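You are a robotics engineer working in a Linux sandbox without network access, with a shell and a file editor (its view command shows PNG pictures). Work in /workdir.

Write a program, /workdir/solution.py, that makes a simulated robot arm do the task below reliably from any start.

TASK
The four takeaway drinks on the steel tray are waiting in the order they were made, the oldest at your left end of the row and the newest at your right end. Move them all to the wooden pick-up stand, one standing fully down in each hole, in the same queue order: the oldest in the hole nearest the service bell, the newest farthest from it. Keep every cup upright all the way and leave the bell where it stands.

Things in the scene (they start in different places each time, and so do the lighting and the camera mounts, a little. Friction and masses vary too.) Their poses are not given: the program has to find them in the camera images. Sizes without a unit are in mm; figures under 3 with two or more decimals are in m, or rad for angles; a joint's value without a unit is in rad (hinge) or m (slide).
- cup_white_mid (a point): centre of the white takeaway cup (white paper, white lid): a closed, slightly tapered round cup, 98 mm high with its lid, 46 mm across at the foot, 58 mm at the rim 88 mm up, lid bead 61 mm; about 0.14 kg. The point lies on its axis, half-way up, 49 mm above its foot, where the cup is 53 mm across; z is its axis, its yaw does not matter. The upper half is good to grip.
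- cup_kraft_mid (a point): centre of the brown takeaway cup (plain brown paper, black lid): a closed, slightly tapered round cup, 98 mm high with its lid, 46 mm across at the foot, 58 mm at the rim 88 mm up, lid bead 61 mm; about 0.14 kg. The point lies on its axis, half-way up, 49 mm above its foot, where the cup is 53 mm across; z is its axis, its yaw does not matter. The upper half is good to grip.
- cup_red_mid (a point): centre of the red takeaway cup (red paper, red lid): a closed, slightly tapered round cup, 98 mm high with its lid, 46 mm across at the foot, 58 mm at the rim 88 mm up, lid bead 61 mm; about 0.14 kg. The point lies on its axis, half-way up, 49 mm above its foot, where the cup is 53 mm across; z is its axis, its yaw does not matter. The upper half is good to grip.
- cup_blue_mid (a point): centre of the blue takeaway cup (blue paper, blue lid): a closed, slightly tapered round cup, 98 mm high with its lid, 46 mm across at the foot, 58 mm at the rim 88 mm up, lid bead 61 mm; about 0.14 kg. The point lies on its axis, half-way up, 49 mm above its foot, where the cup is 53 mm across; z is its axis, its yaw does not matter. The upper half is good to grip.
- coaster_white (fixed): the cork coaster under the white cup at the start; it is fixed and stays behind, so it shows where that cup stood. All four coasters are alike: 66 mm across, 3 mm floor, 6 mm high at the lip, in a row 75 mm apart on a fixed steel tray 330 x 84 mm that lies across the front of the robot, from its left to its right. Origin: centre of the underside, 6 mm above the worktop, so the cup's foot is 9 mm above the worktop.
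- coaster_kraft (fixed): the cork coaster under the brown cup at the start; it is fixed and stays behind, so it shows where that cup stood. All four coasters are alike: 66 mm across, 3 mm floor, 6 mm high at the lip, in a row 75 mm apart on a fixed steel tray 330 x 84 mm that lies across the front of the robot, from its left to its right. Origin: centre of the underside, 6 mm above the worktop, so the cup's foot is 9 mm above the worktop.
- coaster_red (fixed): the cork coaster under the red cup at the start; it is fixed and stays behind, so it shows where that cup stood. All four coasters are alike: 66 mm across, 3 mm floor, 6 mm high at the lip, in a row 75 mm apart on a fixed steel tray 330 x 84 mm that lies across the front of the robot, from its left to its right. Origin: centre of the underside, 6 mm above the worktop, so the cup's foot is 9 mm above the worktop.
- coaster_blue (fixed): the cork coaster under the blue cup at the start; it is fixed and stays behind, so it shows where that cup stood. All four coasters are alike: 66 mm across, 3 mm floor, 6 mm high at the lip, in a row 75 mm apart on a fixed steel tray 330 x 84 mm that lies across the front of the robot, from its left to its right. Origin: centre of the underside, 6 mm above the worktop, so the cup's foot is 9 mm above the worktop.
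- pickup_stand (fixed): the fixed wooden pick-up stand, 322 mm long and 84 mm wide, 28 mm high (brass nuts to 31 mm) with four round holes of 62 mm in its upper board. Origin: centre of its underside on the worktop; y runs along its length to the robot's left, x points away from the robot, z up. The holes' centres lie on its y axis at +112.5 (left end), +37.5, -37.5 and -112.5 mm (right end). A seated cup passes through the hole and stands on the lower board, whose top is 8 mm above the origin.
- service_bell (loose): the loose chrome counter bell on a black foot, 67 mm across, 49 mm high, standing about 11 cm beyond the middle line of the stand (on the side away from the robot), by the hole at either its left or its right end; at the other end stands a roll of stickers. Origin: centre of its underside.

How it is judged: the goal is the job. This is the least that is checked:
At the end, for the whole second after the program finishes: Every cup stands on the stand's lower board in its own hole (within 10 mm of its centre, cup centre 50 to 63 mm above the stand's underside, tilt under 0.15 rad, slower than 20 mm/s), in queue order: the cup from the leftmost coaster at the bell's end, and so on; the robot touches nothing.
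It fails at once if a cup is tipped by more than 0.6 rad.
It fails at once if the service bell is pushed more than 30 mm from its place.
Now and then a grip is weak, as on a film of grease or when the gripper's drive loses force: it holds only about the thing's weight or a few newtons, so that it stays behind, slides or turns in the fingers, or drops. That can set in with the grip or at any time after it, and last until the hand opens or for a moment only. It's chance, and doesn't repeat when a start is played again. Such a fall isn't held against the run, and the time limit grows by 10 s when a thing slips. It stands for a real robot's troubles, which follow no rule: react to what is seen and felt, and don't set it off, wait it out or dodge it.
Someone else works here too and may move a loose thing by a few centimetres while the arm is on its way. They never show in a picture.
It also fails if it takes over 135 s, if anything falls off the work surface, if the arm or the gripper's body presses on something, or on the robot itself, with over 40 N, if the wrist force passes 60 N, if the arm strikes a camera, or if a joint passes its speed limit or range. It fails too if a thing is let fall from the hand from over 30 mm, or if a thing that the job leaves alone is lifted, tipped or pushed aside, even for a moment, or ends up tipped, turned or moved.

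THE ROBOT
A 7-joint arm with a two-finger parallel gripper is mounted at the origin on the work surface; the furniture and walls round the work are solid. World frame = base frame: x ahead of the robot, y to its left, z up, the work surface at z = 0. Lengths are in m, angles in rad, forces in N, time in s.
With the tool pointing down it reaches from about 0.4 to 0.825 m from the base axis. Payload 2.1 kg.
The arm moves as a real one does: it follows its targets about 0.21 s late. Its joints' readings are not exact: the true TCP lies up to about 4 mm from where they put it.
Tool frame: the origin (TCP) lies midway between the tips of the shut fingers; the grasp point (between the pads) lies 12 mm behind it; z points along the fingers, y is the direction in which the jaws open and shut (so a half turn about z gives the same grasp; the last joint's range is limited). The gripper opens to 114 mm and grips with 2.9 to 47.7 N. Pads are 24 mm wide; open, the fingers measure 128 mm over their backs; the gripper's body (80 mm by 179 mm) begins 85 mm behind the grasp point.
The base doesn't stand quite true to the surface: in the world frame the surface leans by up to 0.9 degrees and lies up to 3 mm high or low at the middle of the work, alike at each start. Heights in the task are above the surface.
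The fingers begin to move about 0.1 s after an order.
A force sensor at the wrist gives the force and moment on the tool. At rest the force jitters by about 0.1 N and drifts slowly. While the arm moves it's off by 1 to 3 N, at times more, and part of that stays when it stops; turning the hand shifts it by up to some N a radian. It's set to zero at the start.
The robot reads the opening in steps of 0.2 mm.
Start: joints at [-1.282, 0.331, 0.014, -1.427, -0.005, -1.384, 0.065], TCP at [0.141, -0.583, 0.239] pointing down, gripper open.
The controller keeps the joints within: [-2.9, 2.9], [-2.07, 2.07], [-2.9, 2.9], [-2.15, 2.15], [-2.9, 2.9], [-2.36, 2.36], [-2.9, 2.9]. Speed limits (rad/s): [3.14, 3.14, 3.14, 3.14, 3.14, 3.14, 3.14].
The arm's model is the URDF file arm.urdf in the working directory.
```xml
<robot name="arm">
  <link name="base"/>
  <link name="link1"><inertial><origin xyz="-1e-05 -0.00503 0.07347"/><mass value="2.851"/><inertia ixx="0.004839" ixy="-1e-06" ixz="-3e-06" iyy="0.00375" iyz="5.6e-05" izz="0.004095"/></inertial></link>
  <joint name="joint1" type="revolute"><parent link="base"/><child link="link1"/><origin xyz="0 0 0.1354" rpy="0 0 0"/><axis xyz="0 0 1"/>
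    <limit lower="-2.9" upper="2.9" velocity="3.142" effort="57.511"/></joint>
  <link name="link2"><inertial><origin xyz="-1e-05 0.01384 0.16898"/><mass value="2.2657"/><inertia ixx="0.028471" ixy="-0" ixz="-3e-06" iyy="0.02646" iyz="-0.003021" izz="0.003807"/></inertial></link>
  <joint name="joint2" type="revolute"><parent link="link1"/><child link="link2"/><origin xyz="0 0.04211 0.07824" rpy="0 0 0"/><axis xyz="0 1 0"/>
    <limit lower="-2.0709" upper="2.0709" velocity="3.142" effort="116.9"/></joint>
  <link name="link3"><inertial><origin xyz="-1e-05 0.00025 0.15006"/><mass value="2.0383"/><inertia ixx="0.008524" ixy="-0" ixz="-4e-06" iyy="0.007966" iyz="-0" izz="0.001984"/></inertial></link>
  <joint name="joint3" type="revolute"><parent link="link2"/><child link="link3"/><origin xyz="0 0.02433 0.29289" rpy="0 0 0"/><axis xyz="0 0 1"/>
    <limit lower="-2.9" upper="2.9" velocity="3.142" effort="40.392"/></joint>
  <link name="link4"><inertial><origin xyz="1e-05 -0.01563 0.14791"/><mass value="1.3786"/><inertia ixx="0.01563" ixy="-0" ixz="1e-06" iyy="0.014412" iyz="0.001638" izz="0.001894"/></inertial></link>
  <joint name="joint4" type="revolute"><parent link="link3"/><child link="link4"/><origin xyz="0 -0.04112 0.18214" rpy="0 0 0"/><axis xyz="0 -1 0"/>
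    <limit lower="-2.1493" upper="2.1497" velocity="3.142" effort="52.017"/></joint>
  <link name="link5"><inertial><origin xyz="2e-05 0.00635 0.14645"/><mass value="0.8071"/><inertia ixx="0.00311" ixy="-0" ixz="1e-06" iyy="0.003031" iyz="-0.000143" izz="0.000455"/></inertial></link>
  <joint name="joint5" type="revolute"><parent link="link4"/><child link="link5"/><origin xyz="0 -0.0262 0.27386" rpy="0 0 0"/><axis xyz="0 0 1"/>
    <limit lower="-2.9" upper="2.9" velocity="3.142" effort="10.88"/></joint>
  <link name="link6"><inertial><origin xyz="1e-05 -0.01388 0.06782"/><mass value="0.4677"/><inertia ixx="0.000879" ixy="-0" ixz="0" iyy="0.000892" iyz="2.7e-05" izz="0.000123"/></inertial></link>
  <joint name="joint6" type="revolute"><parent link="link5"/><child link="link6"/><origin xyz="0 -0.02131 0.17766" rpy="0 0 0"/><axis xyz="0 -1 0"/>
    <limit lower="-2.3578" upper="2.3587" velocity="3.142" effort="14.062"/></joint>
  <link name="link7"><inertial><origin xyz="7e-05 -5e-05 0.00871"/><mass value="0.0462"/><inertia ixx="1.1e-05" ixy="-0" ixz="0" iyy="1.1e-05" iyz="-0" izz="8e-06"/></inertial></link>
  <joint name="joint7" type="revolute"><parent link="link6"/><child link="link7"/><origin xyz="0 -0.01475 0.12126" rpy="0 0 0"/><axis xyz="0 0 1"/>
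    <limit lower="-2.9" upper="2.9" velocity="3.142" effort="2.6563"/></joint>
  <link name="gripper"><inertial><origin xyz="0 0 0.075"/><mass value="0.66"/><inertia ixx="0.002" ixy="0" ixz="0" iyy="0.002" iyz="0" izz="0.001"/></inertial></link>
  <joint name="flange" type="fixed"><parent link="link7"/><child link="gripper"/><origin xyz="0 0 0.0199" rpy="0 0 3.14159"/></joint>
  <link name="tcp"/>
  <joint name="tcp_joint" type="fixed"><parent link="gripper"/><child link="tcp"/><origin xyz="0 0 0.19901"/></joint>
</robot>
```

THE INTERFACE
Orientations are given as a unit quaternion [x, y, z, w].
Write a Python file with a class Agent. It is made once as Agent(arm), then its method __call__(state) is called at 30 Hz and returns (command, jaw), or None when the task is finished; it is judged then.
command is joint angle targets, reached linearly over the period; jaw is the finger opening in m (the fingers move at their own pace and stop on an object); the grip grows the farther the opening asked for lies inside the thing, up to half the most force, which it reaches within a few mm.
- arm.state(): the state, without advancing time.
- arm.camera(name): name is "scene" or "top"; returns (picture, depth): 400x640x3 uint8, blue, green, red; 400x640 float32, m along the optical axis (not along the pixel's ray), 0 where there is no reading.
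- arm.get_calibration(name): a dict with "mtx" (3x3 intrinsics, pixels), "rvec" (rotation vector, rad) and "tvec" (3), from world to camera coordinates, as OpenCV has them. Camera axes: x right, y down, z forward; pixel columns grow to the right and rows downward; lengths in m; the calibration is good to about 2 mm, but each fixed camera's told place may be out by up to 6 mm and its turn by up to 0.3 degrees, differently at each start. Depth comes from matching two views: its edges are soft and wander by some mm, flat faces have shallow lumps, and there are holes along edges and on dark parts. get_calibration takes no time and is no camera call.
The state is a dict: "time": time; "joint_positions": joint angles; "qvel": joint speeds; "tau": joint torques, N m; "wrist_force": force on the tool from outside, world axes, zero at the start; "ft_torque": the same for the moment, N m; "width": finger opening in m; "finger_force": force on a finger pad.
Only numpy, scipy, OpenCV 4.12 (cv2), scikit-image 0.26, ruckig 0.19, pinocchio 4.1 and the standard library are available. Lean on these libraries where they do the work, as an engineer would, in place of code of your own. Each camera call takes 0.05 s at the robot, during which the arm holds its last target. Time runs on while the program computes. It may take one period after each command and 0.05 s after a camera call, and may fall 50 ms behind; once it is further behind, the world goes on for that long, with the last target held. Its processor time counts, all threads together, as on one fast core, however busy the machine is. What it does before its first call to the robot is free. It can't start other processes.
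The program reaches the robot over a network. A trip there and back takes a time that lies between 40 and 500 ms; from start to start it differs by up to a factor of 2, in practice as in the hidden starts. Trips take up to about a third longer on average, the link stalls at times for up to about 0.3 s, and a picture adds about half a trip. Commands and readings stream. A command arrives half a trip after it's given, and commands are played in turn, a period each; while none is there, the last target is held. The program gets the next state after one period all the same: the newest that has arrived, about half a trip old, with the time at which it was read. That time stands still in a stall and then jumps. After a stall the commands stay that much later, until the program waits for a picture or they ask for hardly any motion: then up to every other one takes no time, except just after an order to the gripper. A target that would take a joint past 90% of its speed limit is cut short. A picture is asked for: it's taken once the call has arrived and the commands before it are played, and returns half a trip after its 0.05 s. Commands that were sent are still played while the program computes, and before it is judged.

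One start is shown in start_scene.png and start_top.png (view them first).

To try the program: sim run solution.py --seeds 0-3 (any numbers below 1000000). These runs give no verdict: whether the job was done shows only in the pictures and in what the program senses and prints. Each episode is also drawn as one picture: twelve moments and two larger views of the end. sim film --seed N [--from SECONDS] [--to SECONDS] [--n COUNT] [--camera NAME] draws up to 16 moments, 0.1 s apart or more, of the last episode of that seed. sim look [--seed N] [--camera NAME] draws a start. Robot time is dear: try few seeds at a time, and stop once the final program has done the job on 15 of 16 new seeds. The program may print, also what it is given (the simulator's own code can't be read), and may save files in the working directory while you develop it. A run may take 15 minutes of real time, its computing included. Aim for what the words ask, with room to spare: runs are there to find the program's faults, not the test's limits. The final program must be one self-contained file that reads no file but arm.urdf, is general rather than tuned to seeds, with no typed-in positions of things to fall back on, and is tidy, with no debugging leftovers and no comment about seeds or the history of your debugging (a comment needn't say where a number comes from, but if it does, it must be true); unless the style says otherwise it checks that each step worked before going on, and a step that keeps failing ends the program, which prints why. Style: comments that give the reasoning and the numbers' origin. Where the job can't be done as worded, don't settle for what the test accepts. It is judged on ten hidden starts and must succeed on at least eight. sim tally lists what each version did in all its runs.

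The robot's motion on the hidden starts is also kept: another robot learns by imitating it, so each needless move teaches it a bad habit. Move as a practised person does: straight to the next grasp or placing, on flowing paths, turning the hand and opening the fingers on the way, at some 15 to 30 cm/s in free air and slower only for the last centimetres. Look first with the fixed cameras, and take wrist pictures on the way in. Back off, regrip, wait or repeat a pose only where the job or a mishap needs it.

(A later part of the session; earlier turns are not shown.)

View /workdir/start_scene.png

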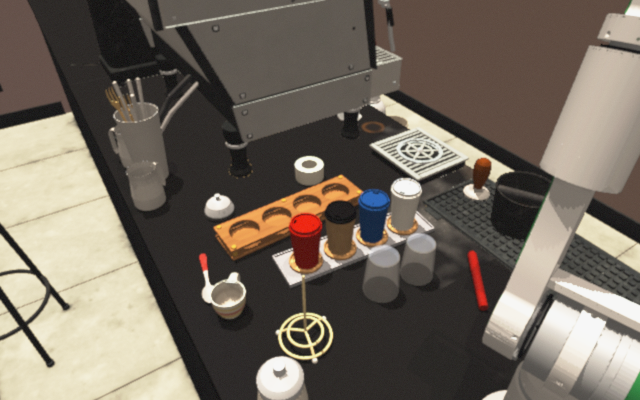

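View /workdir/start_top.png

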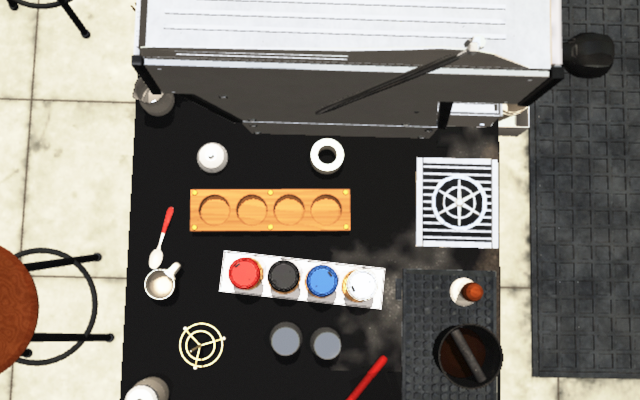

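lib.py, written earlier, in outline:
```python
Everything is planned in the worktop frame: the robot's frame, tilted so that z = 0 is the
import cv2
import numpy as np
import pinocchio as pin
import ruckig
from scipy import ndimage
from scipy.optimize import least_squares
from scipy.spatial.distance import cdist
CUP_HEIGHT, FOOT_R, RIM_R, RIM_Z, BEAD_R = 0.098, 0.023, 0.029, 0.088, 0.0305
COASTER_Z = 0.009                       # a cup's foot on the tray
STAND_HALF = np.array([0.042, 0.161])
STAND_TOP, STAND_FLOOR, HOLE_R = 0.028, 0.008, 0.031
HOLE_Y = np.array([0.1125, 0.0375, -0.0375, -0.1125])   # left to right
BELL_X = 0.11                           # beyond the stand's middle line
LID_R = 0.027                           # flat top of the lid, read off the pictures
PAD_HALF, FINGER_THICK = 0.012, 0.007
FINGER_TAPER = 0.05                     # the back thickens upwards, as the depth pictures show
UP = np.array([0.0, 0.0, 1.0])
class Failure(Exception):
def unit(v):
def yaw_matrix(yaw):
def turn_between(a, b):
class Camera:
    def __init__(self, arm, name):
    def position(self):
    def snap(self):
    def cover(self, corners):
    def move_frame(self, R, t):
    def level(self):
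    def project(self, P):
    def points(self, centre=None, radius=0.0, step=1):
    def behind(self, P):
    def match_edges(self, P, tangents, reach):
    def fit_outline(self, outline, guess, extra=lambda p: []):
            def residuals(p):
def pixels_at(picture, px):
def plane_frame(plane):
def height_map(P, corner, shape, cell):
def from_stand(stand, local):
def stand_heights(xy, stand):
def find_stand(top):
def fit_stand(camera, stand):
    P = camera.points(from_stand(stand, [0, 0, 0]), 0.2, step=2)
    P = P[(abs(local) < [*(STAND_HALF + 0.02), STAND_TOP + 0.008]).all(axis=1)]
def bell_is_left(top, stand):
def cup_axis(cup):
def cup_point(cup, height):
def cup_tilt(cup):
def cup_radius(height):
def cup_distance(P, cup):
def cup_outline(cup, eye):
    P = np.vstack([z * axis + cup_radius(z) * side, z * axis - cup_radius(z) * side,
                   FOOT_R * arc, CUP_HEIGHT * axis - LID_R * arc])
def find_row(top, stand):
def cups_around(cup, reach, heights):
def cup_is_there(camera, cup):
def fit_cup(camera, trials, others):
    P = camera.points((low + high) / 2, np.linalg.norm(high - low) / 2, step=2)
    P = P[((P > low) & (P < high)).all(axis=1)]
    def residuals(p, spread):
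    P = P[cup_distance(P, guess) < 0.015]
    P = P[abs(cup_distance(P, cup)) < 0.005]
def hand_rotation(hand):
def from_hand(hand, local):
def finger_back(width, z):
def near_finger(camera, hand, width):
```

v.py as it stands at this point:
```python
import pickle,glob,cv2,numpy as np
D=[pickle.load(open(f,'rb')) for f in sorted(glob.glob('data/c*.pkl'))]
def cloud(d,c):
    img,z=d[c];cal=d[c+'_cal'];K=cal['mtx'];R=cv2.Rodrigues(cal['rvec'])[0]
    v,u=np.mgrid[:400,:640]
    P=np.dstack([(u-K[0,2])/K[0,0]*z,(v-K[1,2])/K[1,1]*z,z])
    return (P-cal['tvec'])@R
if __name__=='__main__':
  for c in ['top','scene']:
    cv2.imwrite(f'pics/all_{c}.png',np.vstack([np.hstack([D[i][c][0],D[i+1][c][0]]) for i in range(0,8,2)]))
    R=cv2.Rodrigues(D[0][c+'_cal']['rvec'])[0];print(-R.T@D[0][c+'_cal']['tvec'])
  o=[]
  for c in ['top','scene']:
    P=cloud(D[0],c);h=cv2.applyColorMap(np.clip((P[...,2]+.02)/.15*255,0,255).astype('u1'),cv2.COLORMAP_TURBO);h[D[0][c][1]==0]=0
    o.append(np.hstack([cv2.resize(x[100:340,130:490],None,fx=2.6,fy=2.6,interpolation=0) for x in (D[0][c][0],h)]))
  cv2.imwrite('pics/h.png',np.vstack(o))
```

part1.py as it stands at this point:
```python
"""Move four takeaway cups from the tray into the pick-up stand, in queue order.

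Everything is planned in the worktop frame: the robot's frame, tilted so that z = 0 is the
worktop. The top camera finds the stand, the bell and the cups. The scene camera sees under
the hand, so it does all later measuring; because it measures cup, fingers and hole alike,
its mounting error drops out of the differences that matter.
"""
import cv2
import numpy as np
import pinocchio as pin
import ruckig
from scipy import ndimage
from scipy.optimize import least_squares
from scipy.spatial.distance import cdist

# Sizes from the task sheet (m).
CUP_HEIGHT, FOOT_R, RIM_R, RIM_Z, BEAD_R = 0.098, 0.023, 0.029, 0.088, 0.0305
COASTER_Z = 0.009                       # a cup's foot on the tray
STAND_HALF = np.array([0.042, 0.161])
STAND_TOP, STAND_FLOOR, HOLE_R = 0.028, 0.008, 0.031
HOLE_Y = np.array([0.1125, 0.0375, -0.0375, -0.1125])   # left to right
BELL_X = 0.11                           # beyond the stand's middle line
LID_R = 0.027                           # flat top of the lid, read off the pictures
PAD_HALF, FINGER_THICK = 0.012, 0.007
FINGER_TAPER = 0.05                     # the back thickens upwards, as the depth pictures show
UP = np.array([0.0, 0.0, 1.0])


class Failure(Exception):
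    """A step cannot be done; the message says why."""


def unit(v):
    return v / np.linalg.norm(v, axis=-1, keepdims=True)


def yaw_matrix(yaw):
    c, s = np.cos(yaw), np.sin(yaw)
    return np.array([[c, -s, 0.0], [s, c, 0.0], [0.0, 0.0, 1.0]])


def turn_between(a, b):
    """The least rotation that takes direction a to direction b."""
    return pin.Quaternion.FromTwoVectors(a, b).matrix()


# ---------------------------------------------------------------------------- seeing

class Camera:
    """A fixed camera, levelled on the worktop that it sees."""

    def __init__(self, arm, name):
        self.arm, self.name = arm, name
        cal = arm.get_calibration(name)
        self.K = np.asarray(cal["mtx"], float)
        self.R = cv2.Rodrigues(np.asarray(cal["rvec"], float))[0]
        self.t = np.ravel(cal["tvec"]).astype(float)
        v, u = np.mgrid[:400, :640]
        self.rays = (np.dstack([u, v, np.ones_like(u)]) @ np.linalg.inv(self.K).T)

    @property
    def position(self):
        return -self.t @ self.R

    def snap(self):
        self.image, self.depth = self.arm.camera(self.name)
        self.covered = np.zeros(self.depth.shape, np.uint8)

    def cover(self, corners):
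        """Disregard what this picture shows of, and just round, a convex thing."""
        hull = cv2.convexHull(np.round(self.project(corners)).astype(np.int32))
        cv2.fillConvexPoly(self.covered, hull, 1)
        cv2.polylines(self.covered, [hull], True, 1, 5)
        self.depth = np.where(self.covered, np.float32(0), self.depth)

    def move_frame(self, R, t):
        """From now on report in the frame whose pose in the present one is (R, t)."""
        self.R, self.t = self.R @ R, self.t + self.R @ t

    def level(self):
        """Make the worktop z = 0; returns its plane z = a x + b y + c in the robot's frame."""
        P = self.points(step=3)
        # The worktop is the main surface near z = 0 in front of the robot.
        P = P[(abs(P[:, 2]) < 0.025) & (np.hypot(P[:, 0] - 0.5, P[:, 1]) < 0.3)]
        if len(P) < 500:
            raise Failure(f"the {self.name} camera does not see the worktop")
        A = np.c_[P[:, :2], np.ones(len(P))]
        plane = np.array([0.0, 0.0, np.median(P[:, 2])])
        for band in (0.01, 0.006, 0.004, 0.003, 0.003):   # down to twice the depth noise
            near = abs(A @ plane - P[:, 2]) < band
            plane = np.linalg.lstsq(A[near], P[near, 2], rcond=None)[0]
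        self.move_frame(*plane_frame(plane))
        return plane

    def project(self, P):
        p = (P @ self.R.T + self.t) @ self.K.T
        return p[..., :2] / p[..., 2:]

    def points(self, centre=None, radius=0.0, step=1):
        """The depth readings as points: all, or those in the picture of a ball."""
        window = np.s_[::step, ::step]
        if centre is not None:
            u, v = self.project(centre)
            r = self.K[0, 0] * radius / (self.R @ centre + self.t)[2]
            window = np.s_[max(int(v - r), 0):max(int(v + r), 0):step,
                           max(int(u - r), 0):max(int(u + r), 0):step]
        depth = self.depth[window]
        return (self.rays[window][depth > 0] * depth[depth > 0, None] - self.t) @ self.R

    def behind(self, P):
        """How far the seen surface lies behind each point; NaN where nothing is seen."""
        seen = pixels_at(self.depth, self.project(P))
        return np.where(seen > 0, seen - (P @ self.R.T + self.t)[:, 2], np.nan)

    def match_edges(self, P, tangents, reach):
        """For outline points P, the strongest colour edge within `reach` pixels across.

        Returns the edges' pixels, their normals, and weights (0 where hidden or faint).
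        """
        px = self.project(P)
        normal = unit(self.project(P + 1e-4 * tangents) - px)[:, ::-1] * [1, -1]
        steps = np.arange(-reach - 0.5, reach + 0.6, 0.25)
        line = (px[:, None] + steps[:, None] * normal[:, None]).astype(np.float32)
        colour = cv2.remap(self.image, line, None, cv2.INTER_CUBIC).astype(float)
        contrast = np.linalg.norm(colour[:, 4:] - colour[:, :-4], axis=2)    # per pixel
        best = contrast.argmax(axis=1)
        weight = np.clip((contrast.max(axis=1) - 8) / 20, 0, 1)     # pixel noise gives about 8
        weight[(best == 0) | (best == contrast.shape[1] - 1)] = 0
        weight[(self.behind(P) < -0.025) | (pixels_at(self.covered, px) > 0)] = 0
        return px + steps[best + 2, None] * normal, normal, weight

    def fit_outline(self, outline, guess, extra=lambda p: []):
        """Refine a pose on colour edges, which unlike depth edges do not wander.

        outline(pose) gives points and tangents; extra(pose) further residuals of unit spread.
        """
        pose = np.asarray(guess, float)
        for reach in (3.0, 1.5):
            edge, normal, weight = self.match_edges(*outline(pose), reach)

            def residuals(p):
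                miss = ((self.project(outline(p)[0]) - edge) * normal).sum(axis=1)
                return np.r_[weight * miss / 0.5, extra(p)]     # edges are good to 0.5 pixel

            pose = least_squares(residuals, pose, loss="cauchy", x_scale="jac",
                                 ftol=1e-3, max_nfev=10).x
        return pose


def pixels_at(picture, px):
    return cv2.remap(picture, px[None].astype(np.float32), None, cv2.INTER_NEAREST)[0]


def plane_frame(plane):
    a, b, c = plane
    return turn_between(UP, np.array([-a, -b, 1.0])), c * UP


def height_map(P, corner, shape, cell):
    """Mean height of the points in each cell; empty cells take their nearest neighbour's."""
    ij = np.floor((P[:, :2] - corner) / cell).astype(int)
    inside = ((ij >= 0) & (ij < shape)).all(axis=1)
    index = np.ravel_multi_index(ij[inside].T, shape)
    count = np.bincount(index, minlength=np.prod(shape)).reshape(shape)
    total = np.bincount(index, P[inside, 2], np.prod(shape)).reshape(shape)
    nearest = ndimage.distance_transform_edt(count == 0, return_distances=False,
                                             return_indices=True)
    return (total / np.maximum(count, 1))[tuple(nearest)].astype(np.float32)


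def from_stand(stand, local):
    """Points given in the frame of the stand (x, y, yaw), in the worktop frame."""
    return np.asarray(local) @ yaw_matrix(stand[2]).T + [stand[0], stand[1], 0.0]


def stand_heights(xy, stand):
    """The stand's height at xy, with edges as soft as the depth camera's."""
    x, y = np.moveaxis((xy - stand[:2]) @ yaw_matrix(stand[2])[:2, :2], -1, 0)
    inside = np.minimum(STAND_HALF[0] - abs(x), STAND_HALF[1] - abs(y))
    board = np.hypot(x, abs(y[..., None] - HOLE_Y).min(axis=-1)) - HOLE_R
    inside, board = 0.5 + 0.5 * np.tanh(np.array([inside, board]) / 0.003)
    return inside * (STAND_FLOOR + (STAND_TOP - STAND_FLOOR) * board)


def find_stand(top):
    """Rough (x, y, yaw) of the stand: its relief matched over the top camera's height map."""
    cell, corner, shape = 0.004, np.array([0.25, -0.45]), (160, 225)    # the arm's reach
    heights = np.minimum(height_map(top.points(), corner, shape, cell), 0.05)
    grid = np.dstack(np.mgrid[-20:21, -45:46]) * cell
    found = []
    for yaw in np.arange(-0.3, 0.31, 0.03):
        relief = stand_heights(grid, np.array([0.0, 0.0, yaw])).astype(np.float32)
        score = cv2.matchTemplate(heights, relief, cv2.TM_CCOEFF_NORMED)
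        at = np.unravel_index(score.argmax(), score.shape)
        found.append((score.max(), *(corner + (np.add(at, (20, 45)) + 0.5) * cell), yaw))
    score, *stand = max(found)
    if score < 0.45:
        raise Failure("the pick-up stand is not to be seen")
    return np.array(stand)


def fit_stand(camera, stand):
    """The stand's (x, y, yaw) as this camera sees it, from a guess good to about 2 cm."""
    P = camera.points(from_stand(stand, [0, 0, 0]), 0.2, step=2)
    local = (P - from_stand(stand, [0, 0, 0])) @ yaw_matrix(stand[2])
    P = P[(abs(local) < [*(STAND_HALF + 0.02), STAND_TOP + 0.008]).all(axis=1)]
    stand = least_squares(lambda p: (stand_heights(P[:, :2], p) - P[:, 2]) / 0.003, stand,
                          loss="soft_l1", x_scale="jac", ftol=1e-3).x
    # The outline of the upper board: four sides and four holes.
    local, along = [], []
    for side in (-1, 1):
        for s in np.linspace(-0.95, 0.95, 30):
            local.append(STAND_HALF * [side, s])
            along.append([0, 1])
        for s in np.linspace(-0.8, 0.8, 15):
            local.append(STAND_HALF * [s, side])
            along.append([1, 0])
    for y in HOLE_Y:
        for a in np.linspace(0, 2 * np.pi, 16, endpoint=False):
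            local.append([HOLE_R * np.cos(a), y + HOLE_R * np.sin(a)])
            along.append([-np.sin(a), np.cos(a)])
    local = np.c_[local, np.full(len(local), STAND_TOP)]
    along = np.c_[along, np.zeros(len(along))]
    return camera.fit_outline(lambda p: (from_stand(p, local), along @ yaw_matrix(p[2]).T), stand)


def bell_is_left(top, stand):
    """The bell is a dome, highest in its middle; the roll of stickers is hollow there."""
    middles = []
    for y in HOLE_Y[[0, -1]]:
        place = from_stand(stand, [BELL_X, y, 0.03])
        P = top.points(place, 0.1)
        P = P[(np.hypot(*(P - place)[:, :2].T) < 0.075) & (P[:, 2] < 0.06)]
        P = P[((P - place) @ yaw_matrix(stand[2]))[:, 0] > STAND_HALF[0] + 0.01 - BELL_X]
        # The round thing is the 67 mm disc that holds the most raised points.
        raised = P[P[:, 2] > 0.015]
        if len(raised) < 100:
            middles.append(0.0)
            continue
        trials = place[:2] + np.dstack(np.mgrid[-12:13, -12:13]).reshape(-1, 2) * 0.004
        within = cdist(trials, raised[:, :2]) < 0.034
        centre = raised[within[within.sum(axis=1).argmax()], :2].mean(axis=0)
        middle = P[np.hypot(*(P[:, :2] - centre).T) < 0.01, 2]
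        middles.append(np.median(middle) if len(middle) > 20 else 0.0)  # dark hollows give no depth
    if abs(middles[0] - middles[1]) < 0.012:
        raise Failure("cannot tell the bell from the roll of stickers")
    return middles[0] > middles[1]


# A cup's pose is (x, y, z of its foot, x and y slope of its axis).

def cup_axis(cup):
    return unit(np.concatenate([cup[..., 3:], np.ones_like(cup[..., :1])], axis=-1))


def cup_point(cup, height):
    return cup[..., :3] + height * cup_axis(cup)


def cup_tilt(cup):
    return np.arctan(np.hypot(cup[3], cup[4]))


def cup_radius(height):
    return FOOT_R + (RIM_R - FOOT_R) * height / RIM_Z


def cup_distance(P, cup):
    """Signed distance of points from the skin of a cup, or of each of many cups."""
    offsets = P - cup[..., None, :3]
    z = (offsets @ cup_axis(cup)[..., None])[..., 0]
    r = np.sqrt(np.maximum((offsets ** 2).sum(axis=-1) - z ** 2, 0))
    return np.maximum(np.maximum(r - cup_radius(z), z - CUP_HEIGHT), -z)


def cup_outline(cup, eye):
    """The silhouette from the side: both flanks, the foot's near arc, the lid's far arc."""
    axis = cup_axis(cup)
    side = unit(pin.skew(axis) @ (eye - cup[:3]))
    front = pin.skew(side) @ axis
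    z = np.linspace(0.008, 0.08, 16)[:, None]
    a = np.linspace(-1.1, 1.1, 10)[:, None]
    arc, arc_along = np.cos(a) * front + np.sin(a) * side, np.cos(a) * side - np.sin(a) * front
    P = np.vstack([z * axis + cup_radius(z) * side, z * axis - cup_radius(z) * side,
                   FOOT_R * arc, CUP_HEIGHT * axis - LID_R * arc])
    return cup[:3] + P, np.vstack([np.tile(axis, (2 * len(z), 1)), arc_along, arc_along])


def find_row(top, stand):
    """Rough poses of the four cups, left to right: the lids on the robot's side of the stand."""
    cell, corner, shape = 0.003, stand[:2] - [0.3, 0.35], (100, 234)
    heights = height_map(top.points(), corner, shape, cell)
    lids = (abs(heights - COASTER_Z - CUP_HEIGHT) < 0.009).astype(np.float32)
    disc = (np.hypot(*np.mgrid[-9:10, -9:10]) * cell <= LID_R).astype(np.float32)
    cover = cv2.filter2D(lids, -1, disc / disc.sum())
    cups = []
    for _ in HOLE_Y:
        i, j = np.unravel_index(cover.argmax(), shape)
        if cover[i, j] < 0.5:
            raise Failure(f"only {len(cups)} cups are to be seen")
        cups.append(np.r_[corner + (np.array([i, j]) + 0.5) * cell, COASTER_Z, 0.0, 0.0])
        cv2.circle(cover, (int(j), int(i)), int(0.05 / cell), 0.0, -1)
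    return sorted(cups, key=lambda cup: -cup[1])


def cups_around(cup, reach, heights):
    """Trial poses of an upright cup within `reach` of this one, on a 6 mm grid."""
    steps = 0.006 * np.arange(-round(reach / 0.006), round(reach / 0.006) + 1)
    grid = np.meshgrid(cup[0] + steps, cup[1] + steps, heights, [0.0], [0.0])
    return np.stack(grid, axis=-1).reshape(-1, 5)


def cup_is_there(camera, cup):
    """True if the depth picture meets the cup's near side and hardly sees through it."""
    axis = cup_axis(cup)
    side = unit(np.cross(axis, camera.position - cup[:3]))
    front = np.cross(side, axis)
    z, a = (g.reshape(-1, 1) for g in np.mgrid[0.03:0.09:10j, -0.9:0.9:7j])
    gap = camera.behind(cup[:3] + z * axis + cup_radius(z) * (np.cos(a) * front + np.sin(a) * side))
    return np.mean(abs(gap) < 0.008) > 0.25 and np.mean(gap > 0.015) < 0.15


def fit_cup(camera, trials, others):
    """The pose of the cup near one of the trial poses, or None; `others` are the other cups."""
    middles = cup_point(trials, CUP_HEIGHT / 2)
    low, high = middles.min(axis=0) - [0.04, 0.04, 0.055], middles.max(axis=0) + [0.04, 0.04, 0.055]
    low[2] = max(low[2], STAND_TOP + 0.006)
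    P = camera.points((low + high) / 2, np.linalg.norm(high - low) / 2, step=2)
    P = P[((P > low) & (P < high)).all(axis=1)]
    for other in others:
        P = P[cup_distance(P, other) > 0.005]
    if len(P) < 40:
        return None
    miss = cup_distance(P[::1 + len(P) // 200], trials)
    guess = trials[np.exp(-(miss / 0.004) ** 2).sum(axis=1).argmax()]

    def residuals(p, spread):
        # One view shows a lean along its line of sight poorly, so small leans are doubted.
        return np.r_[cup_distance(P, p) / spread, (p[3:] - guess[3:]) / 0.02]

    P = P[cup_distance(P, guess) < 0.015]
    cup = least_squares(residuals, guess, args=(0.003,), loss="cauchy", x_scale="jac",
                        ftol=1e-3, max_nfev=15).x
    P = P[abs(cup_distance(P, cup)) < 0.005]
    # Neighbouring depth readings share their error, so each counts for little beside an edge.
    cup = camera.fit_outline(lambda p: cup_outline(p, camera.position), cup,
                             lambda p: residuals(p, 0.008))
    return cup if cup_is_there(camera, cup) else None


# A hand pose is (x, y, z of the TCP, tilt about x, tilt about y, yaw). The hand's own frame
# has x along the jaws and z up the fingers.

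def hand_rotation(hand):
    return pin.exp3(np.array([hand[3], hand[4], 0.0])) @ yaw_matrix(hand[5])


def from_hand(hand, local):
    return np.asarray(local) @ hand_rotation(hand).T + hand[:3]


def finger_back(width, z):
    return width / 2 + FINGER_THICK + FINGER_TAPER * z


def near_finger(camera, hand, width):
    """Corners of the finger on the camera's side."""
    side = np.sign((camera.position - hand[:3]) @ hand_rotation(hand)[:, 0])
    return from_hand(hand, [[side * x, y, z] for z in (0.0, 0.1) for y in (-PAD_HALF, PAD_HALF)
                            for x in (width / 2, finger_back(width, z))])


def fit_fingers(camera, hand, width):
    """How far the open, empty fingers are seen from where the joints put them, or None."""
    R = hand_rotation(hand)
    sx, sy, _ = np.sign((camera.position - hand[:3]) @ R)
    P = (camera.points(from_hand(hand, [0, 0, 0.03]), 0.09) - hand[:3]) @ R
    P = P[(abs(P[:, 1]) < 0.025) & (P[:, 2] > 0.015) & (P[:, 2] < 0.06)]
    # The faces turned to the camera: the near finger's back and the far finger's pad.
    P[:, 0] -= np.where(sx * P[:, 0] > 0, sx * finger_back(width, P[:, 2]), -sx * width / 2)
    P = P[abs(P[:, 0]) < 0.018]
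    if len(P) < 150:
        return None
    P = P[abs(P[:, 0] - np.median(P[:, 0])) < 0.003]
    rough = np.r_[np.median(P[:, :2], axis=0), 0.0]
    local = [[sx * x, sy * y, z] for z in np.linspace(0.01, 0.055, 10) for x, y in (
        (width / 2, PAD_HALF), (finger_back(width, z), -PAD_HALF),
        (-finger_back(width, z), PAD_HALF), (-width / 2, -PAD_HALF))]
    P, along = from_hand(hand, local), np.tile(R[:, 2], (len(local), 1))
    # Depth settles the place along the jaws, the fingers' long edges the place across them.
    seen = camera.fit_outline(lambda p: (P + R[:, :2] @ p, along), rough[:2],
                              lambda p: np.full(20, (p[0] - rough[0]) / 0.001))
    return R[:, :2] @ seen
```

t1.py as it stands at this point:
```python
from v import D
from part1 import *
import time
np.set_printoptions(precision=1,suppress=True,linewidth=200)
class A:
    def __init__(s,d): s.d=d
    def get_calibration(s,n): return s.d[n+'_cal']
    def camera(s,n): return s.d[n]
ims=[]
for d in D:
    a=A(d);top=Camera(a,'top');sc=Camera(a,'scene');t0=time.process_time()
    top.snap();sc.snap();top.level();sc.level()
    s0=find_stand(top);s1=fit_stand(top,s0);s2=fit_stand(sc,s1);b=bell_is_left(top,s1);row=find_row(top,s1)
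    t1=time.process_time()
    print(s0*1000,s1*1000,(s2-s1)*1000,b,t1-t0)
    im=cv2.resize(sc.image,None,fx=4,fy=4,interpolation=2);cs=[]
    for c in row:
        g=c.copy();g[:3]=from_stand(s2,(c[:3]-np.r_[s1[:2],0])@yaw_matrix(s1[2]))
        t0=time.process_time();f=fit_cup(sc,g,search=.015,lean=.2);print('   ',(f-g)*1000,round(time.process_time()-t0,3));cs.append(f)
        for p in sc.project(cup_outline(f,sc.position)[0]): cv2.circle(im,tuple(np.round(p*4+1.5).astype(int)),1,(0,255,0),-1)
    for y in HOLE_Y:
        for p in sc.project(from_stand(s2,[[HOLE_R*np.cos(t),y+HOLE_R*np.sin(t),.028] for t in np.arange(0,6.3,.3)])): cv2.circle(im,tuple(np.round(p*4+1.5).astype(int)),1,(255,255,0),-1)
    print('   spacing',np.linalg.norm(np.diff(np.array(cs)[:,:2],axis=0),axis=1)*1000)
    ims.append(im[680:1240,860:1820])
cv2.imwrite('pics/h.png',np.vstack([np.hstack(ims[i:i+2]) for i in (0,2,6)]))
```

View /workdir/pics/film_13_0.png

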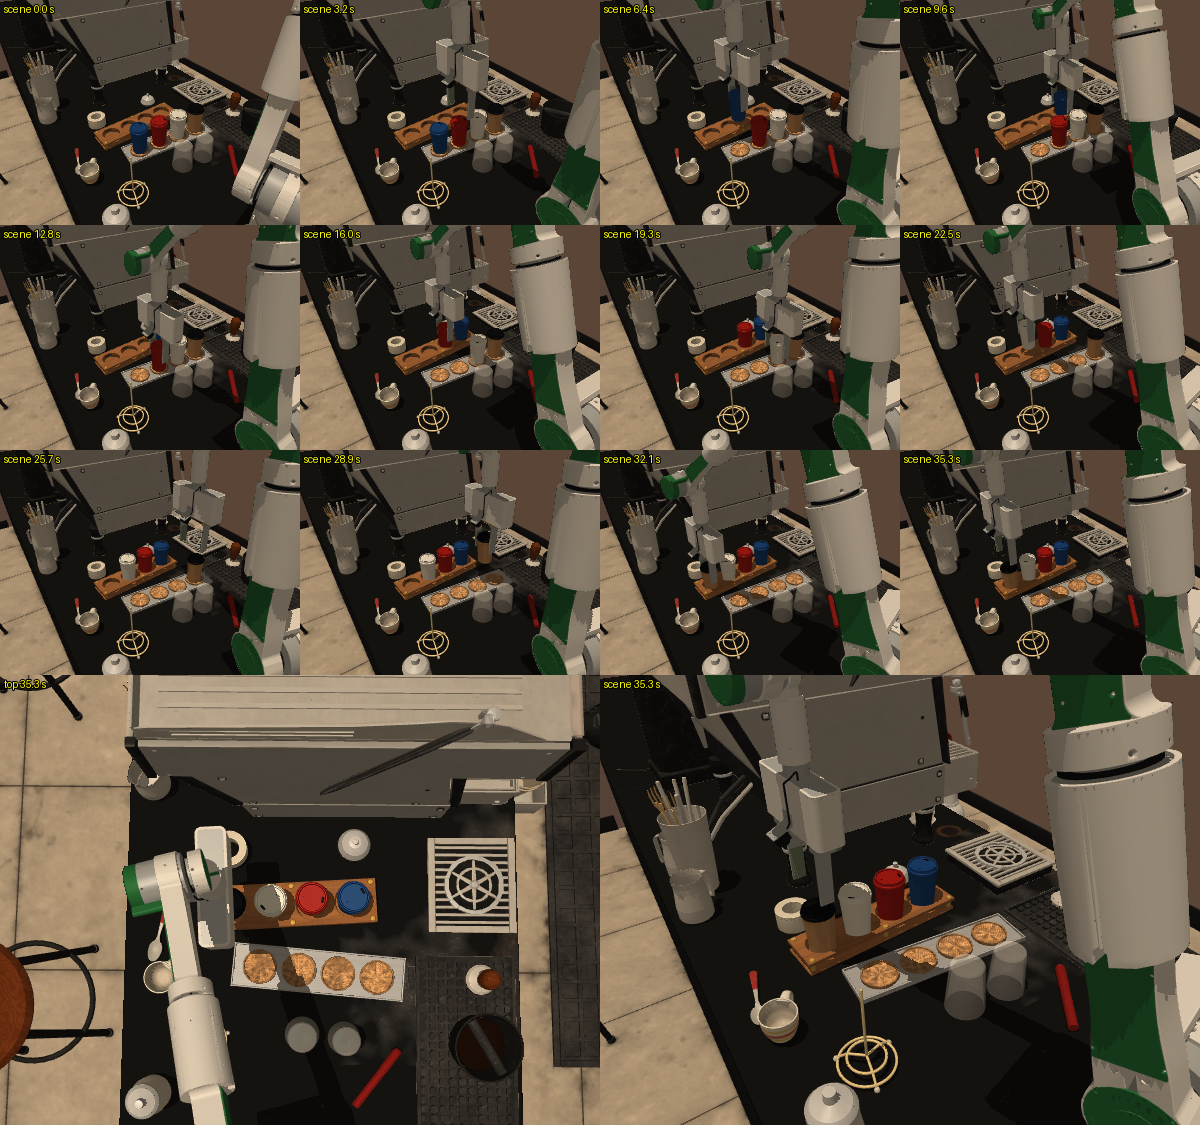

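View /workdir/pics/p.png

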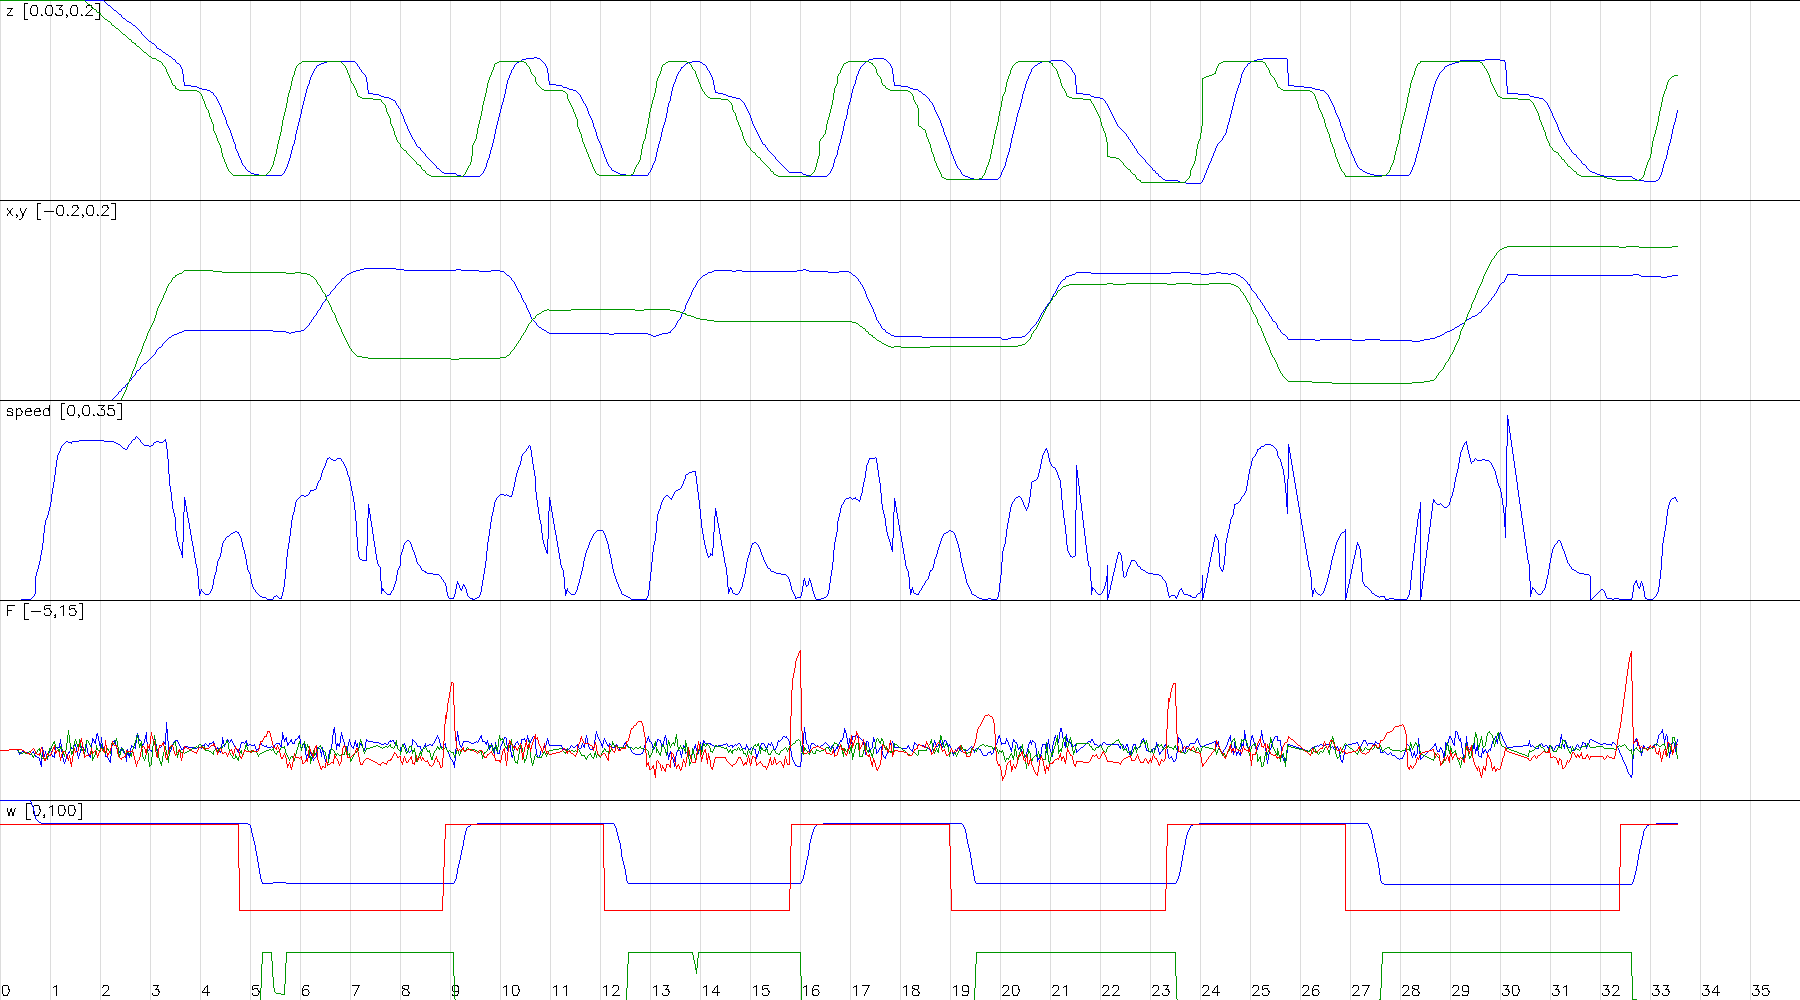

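```bash
cd /workdir; python - <<'E'
s=open('part1.py').read()
a=s.index('    local = [[sx * x, sy * y, z] for z in np.linspace(0.01');
s=s[:a]+'''    sides = [[sx * x, sy * y, z] for z in np.linspace(0.01, 0.055, 10) for x, y in (
        (width / 2, PAD_HALF), (finger_back(width, z), -PAD_HALF),
        (-finger_back(width, z), PAD_HALF), (-width / 2, -PAD_HALF))]
    tips = [[sx * x, y, 0.0] for y in np.linspace(-0.007, 0.007, 5)
            for x in (finger_back(width, 0.0), -width / 2)]
    edges = from_hand(hand, sides + tips)
    along = np.repeat([R[:, 2], R[:, 1]], [len(sides), len(tips)], axis=0)
    # Depth settles the place along the jaws; the colour edges settle the rest.
    return R @ camera.fit_outline(
        lambda p: (edges + R @ p, along), rough,
        lambda p: np.r_[np.full(20, (p[0] - rough[0]) / 0.001), p[2] / 0.005], reach=4.0)
'''
s=s.replace("extra=lambda p: []):","extra=lambda p: [], reach=3.0):").replace("for reach in (3.0, 1.5):","for reach in (reach, 1.5):")
open('part1.py','w').write(s)
E
cat part1.py part2.py > lib.py
cat > t3.py <<'E'
import pickle,glob,sys
from lib import *
np.set_printoptions(precision=1,suppress=True,linewidth=200)
from v import D
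class A:
    def get_calibration(s,n): return D[0][n+'_cal']
    def camera(s,n): return s.p
a=A();sc=Camera(a,'scene');rows=[]
for f in sorted(glob.glob('data/r_*.pkl'))[:4]:
    log,pics,sc.K,sc.R,sc.t,stand,_=pickle.load(open(f,'rb'));ims=[]
    for ph,im,z,h,st,cups in pics:
        if ph[:4]!='pick':continue
        a.p=im,z;sc.snap();w=st['width'];e=fit_fingers(sc,h,w);print(ph,e*1e3,h*1e3)
        I=cv2.resize(im,None,fx=5,fy=5,interpolation=2);h=h.copy();h[:3]+=e
        for p in sc.project(from_hand(h,[[x,y,z] for z in np.linspace(0,.055,6) for x,y in((-w/2,.012),(-finger_back(w,z),-.012),(finger_back(w,z),.012),(w/2,-.012))])): cv2.circle(I,tuple(np.round(p*5+2).astype(int)),2,(0,255,0),-1)
        u,v=(sc.project(h[:3])*5).astype(int);ims.append(I[v-290:v+150,u-220:u+220])
    rows.append(np.hstack(ims[:4]))
cv2.imwrite('pics/h.png',np.vstack(rows))
E
python t3.py
```

View /workdir/pics/h.png

```text
pick0 [ 0.7  1.4 -0. ] [439.2  57.3 130.6   0.8  -3.2  58.5]
pick1 [ 0.4 -2.1 -0.4] [433.  -18.3 131.1  -0.1  -2.5  58.4]
pick2 [-0.4 -4.   5.4] [428.3 -87.9 130.5   5.2  -3.9  63. ]
pick3 [-1.3  0.9  6.5] [ 422.6 -162.   130.1    3.3   -2.2   68.3]
pick0 [1.7 5.5 5. ] [436.3  61.4 130.    1.   -3.4 -78.8]
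pick1 [ 0.7 -0.6 -0.8] [426.8  -8.7 130.3  -0.3  -2.2 -80.6]
pick2 [0.8 1.4 0. ] [423.4 -86.1 130.6  -0.4  -1.4 -79.6]
pick3 [-1.8 -2.9  2.6] [ 416.6 -156.4  130.5    3.1   -3.8  -70.8]
pick0 [ 0.   6.2 -1.1] [423.5 103.  131.6   1.3  -4.2  59.2]
pick1 [-0.1 -1.5 -1. ] [432.   31.3 131.4   0.6  -2.5  65.7]
pick2 [0.2 2.  0. ] [435.2 -45.6 131.2   3.3  -1.8  66.1]
pick3 [ 0.2 -1.6 -0.8] [ 445.1 -118.4  130.8    0.    -2.8   66.8]
pick0 [2.2 2.6 0. ] [421.3  61.5 130.5   0.9  -3.2 -16.4]
pick1 [-0.1 -1.5  2.9] [420.8 -14.4 130.2  -0.2  -1.8 -18.8]
pick2 [0.2 0.1 3.3] [424.5 -91.9 131.7  -0.6  -2.7 -17.4]
pick3 [-1.5 -3.6  6.2] [ 423.5 -160.9  130.4    4.4   -4.2   -8.6]
```

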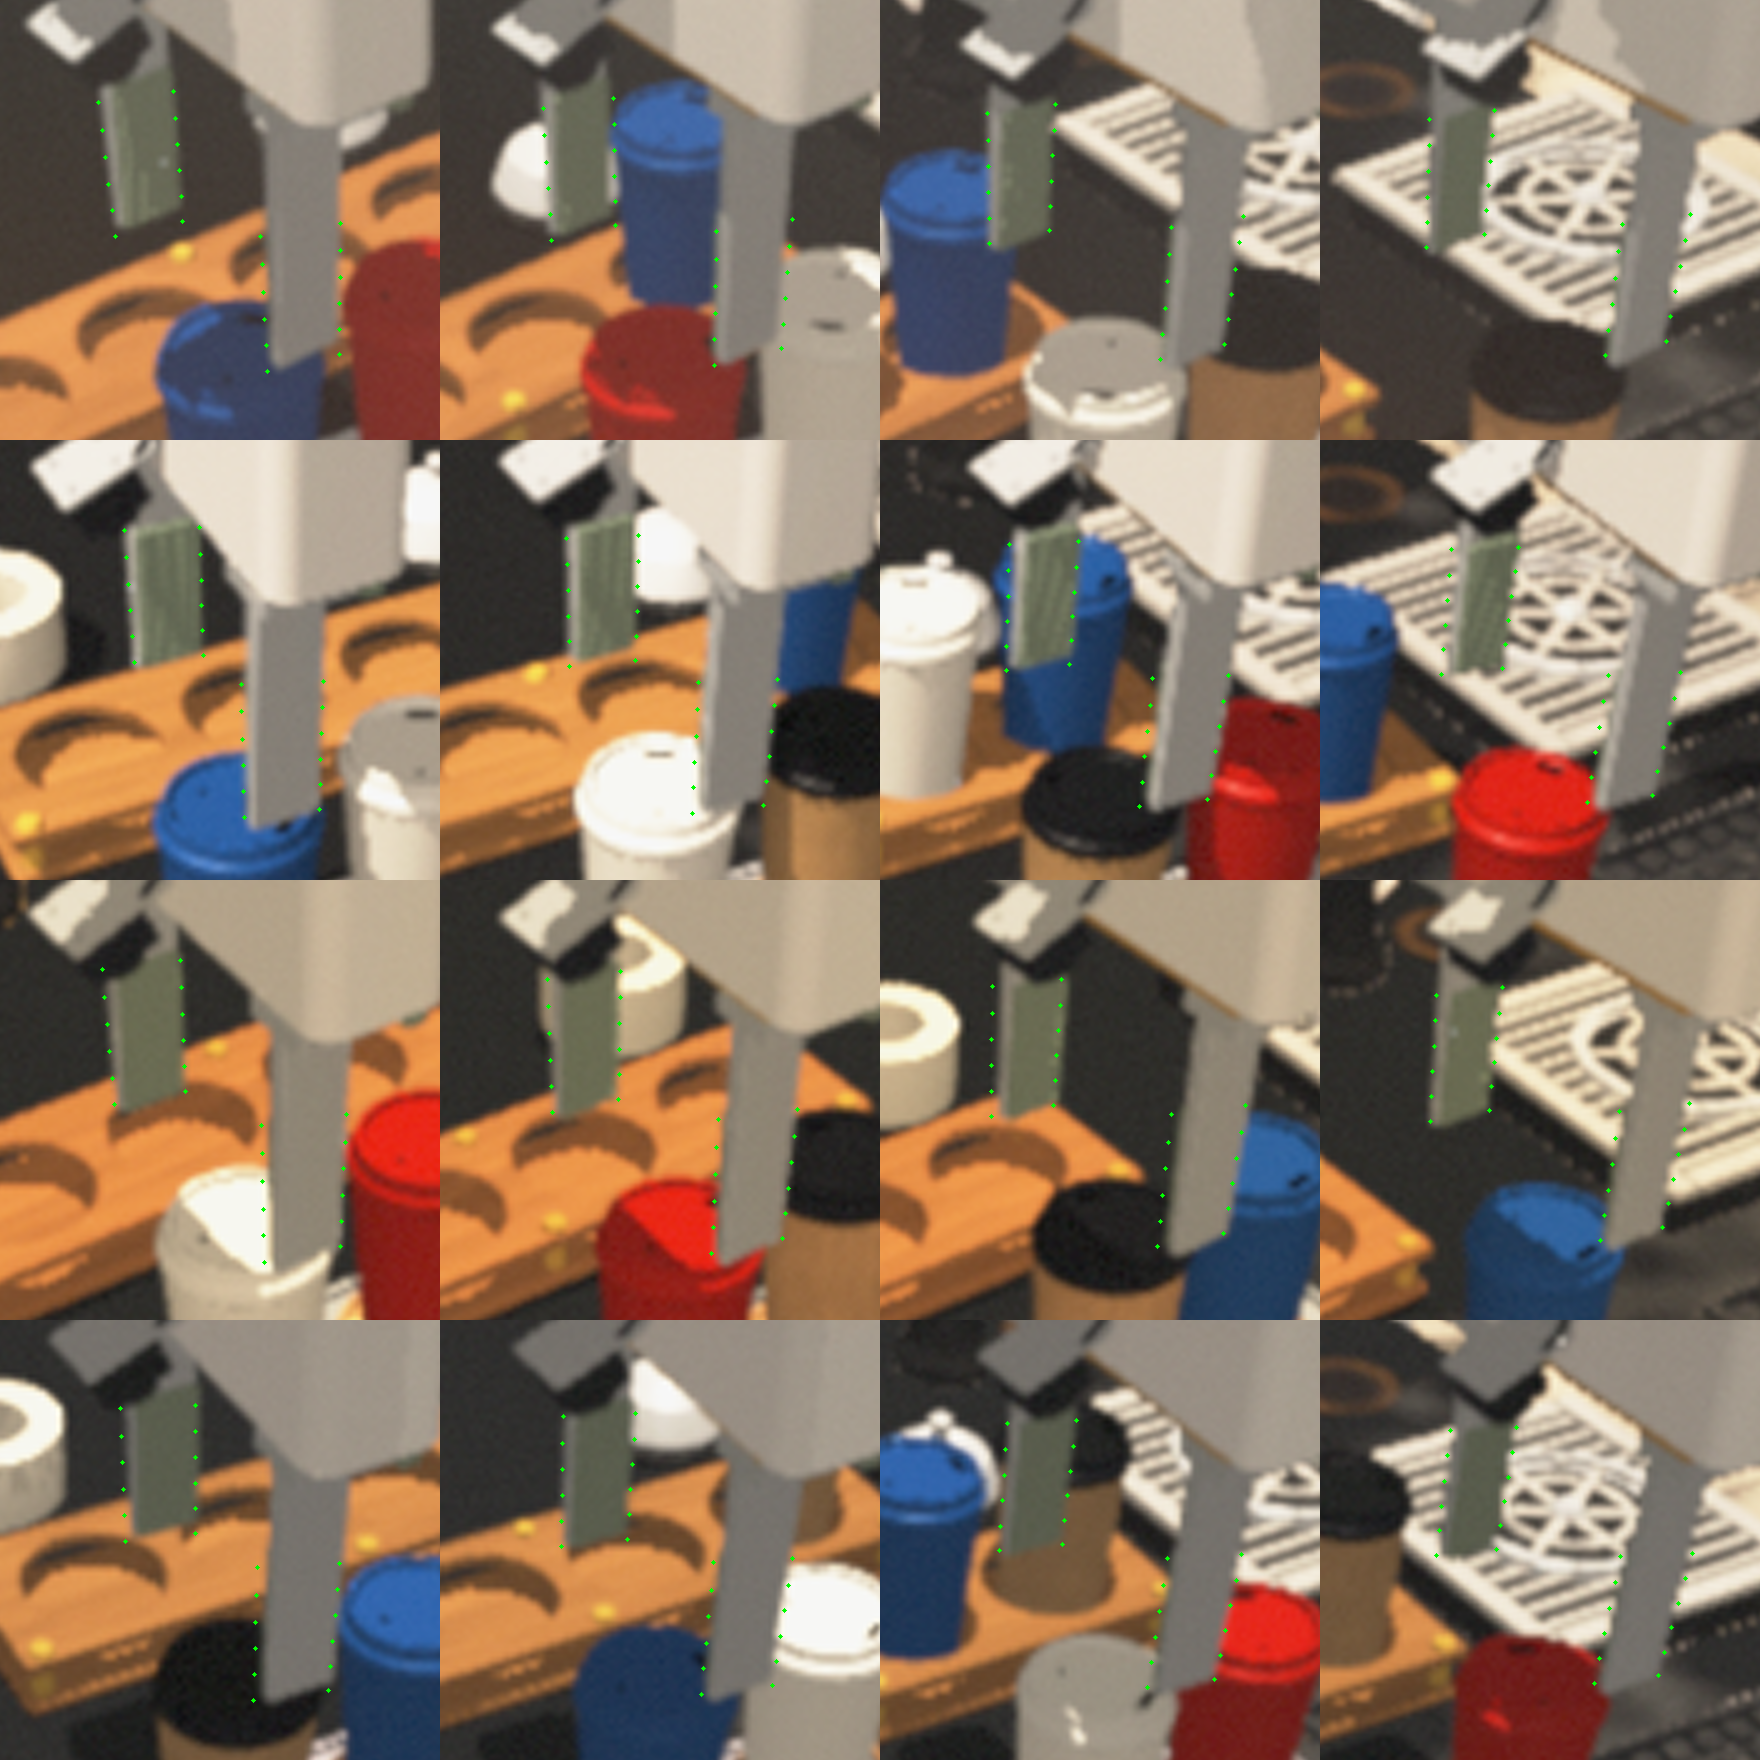

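```bash
cd /workdir; cat > t4.py <<'E'
import pickle,glob,sys,lib
from lib import *
np.set_printoptions(precision=1,suppress=True,linewidth=200)
from v import D
class A:
    def get_calibration(s,n): return D[0][n+'_cal']
    def camera(s,n): return s.p
a=A();sc=Camera(a,'scene')
for hw in (.009,.0095,.01,.0105,.011):
  lib.PAD_HALF=hw;sd=[]
  for f in sorted(glob.glob('data/r_*.pkl'))[:4]:
    log,pics,sc.K,sc.R,sc.t,stand,_=pickle.load(open(f,'rb'));E=[];k=Kinematics()
    for ph,im,z,h,st,cups in pics:
        if ph[:4]!='pick':continue
        a.p=im,z;sc.snap();w=st['width'];e=fit_fingers(sc,h,w);E.append((h[:3]+e-k.pose(st['joint_positions']-.09*st['qvel'])[:3])*1e3)
    sd.append(np.var(E,0))
    if hw==.01: print(np.array(E).T.ravel())
  print(hw,np.sqrt(np.mean(sd,0)))
E
python t4.py
```

```text
0.009 [0.6 2.5 2.1]
0.0095 [0.5 2.2 2. ]
[-2.7 -2.7 -2.9 -4.1 -0.8  2.9 -3.9 -3.7  4.1 -1.1  4.8  6.8]
[0.5 1.2 1.7 0.1 9.  7.2 5.6 5.5 6.  1.1 4.9 5.5]
[3.8 3.6 4.  4.  2.9 2.3 1.9 4.  1.9 3.4 5.1 5.3]
[3.2 3.1 3.3 1.8 5.2 5.  4.3 0.8 2.9 2.3 2.8 5.6]
0.01 [0.5 1.8 2. ]
0.0105 [0.5 2.  2.3]
0.011 [0.5 2.2 2.5]
```

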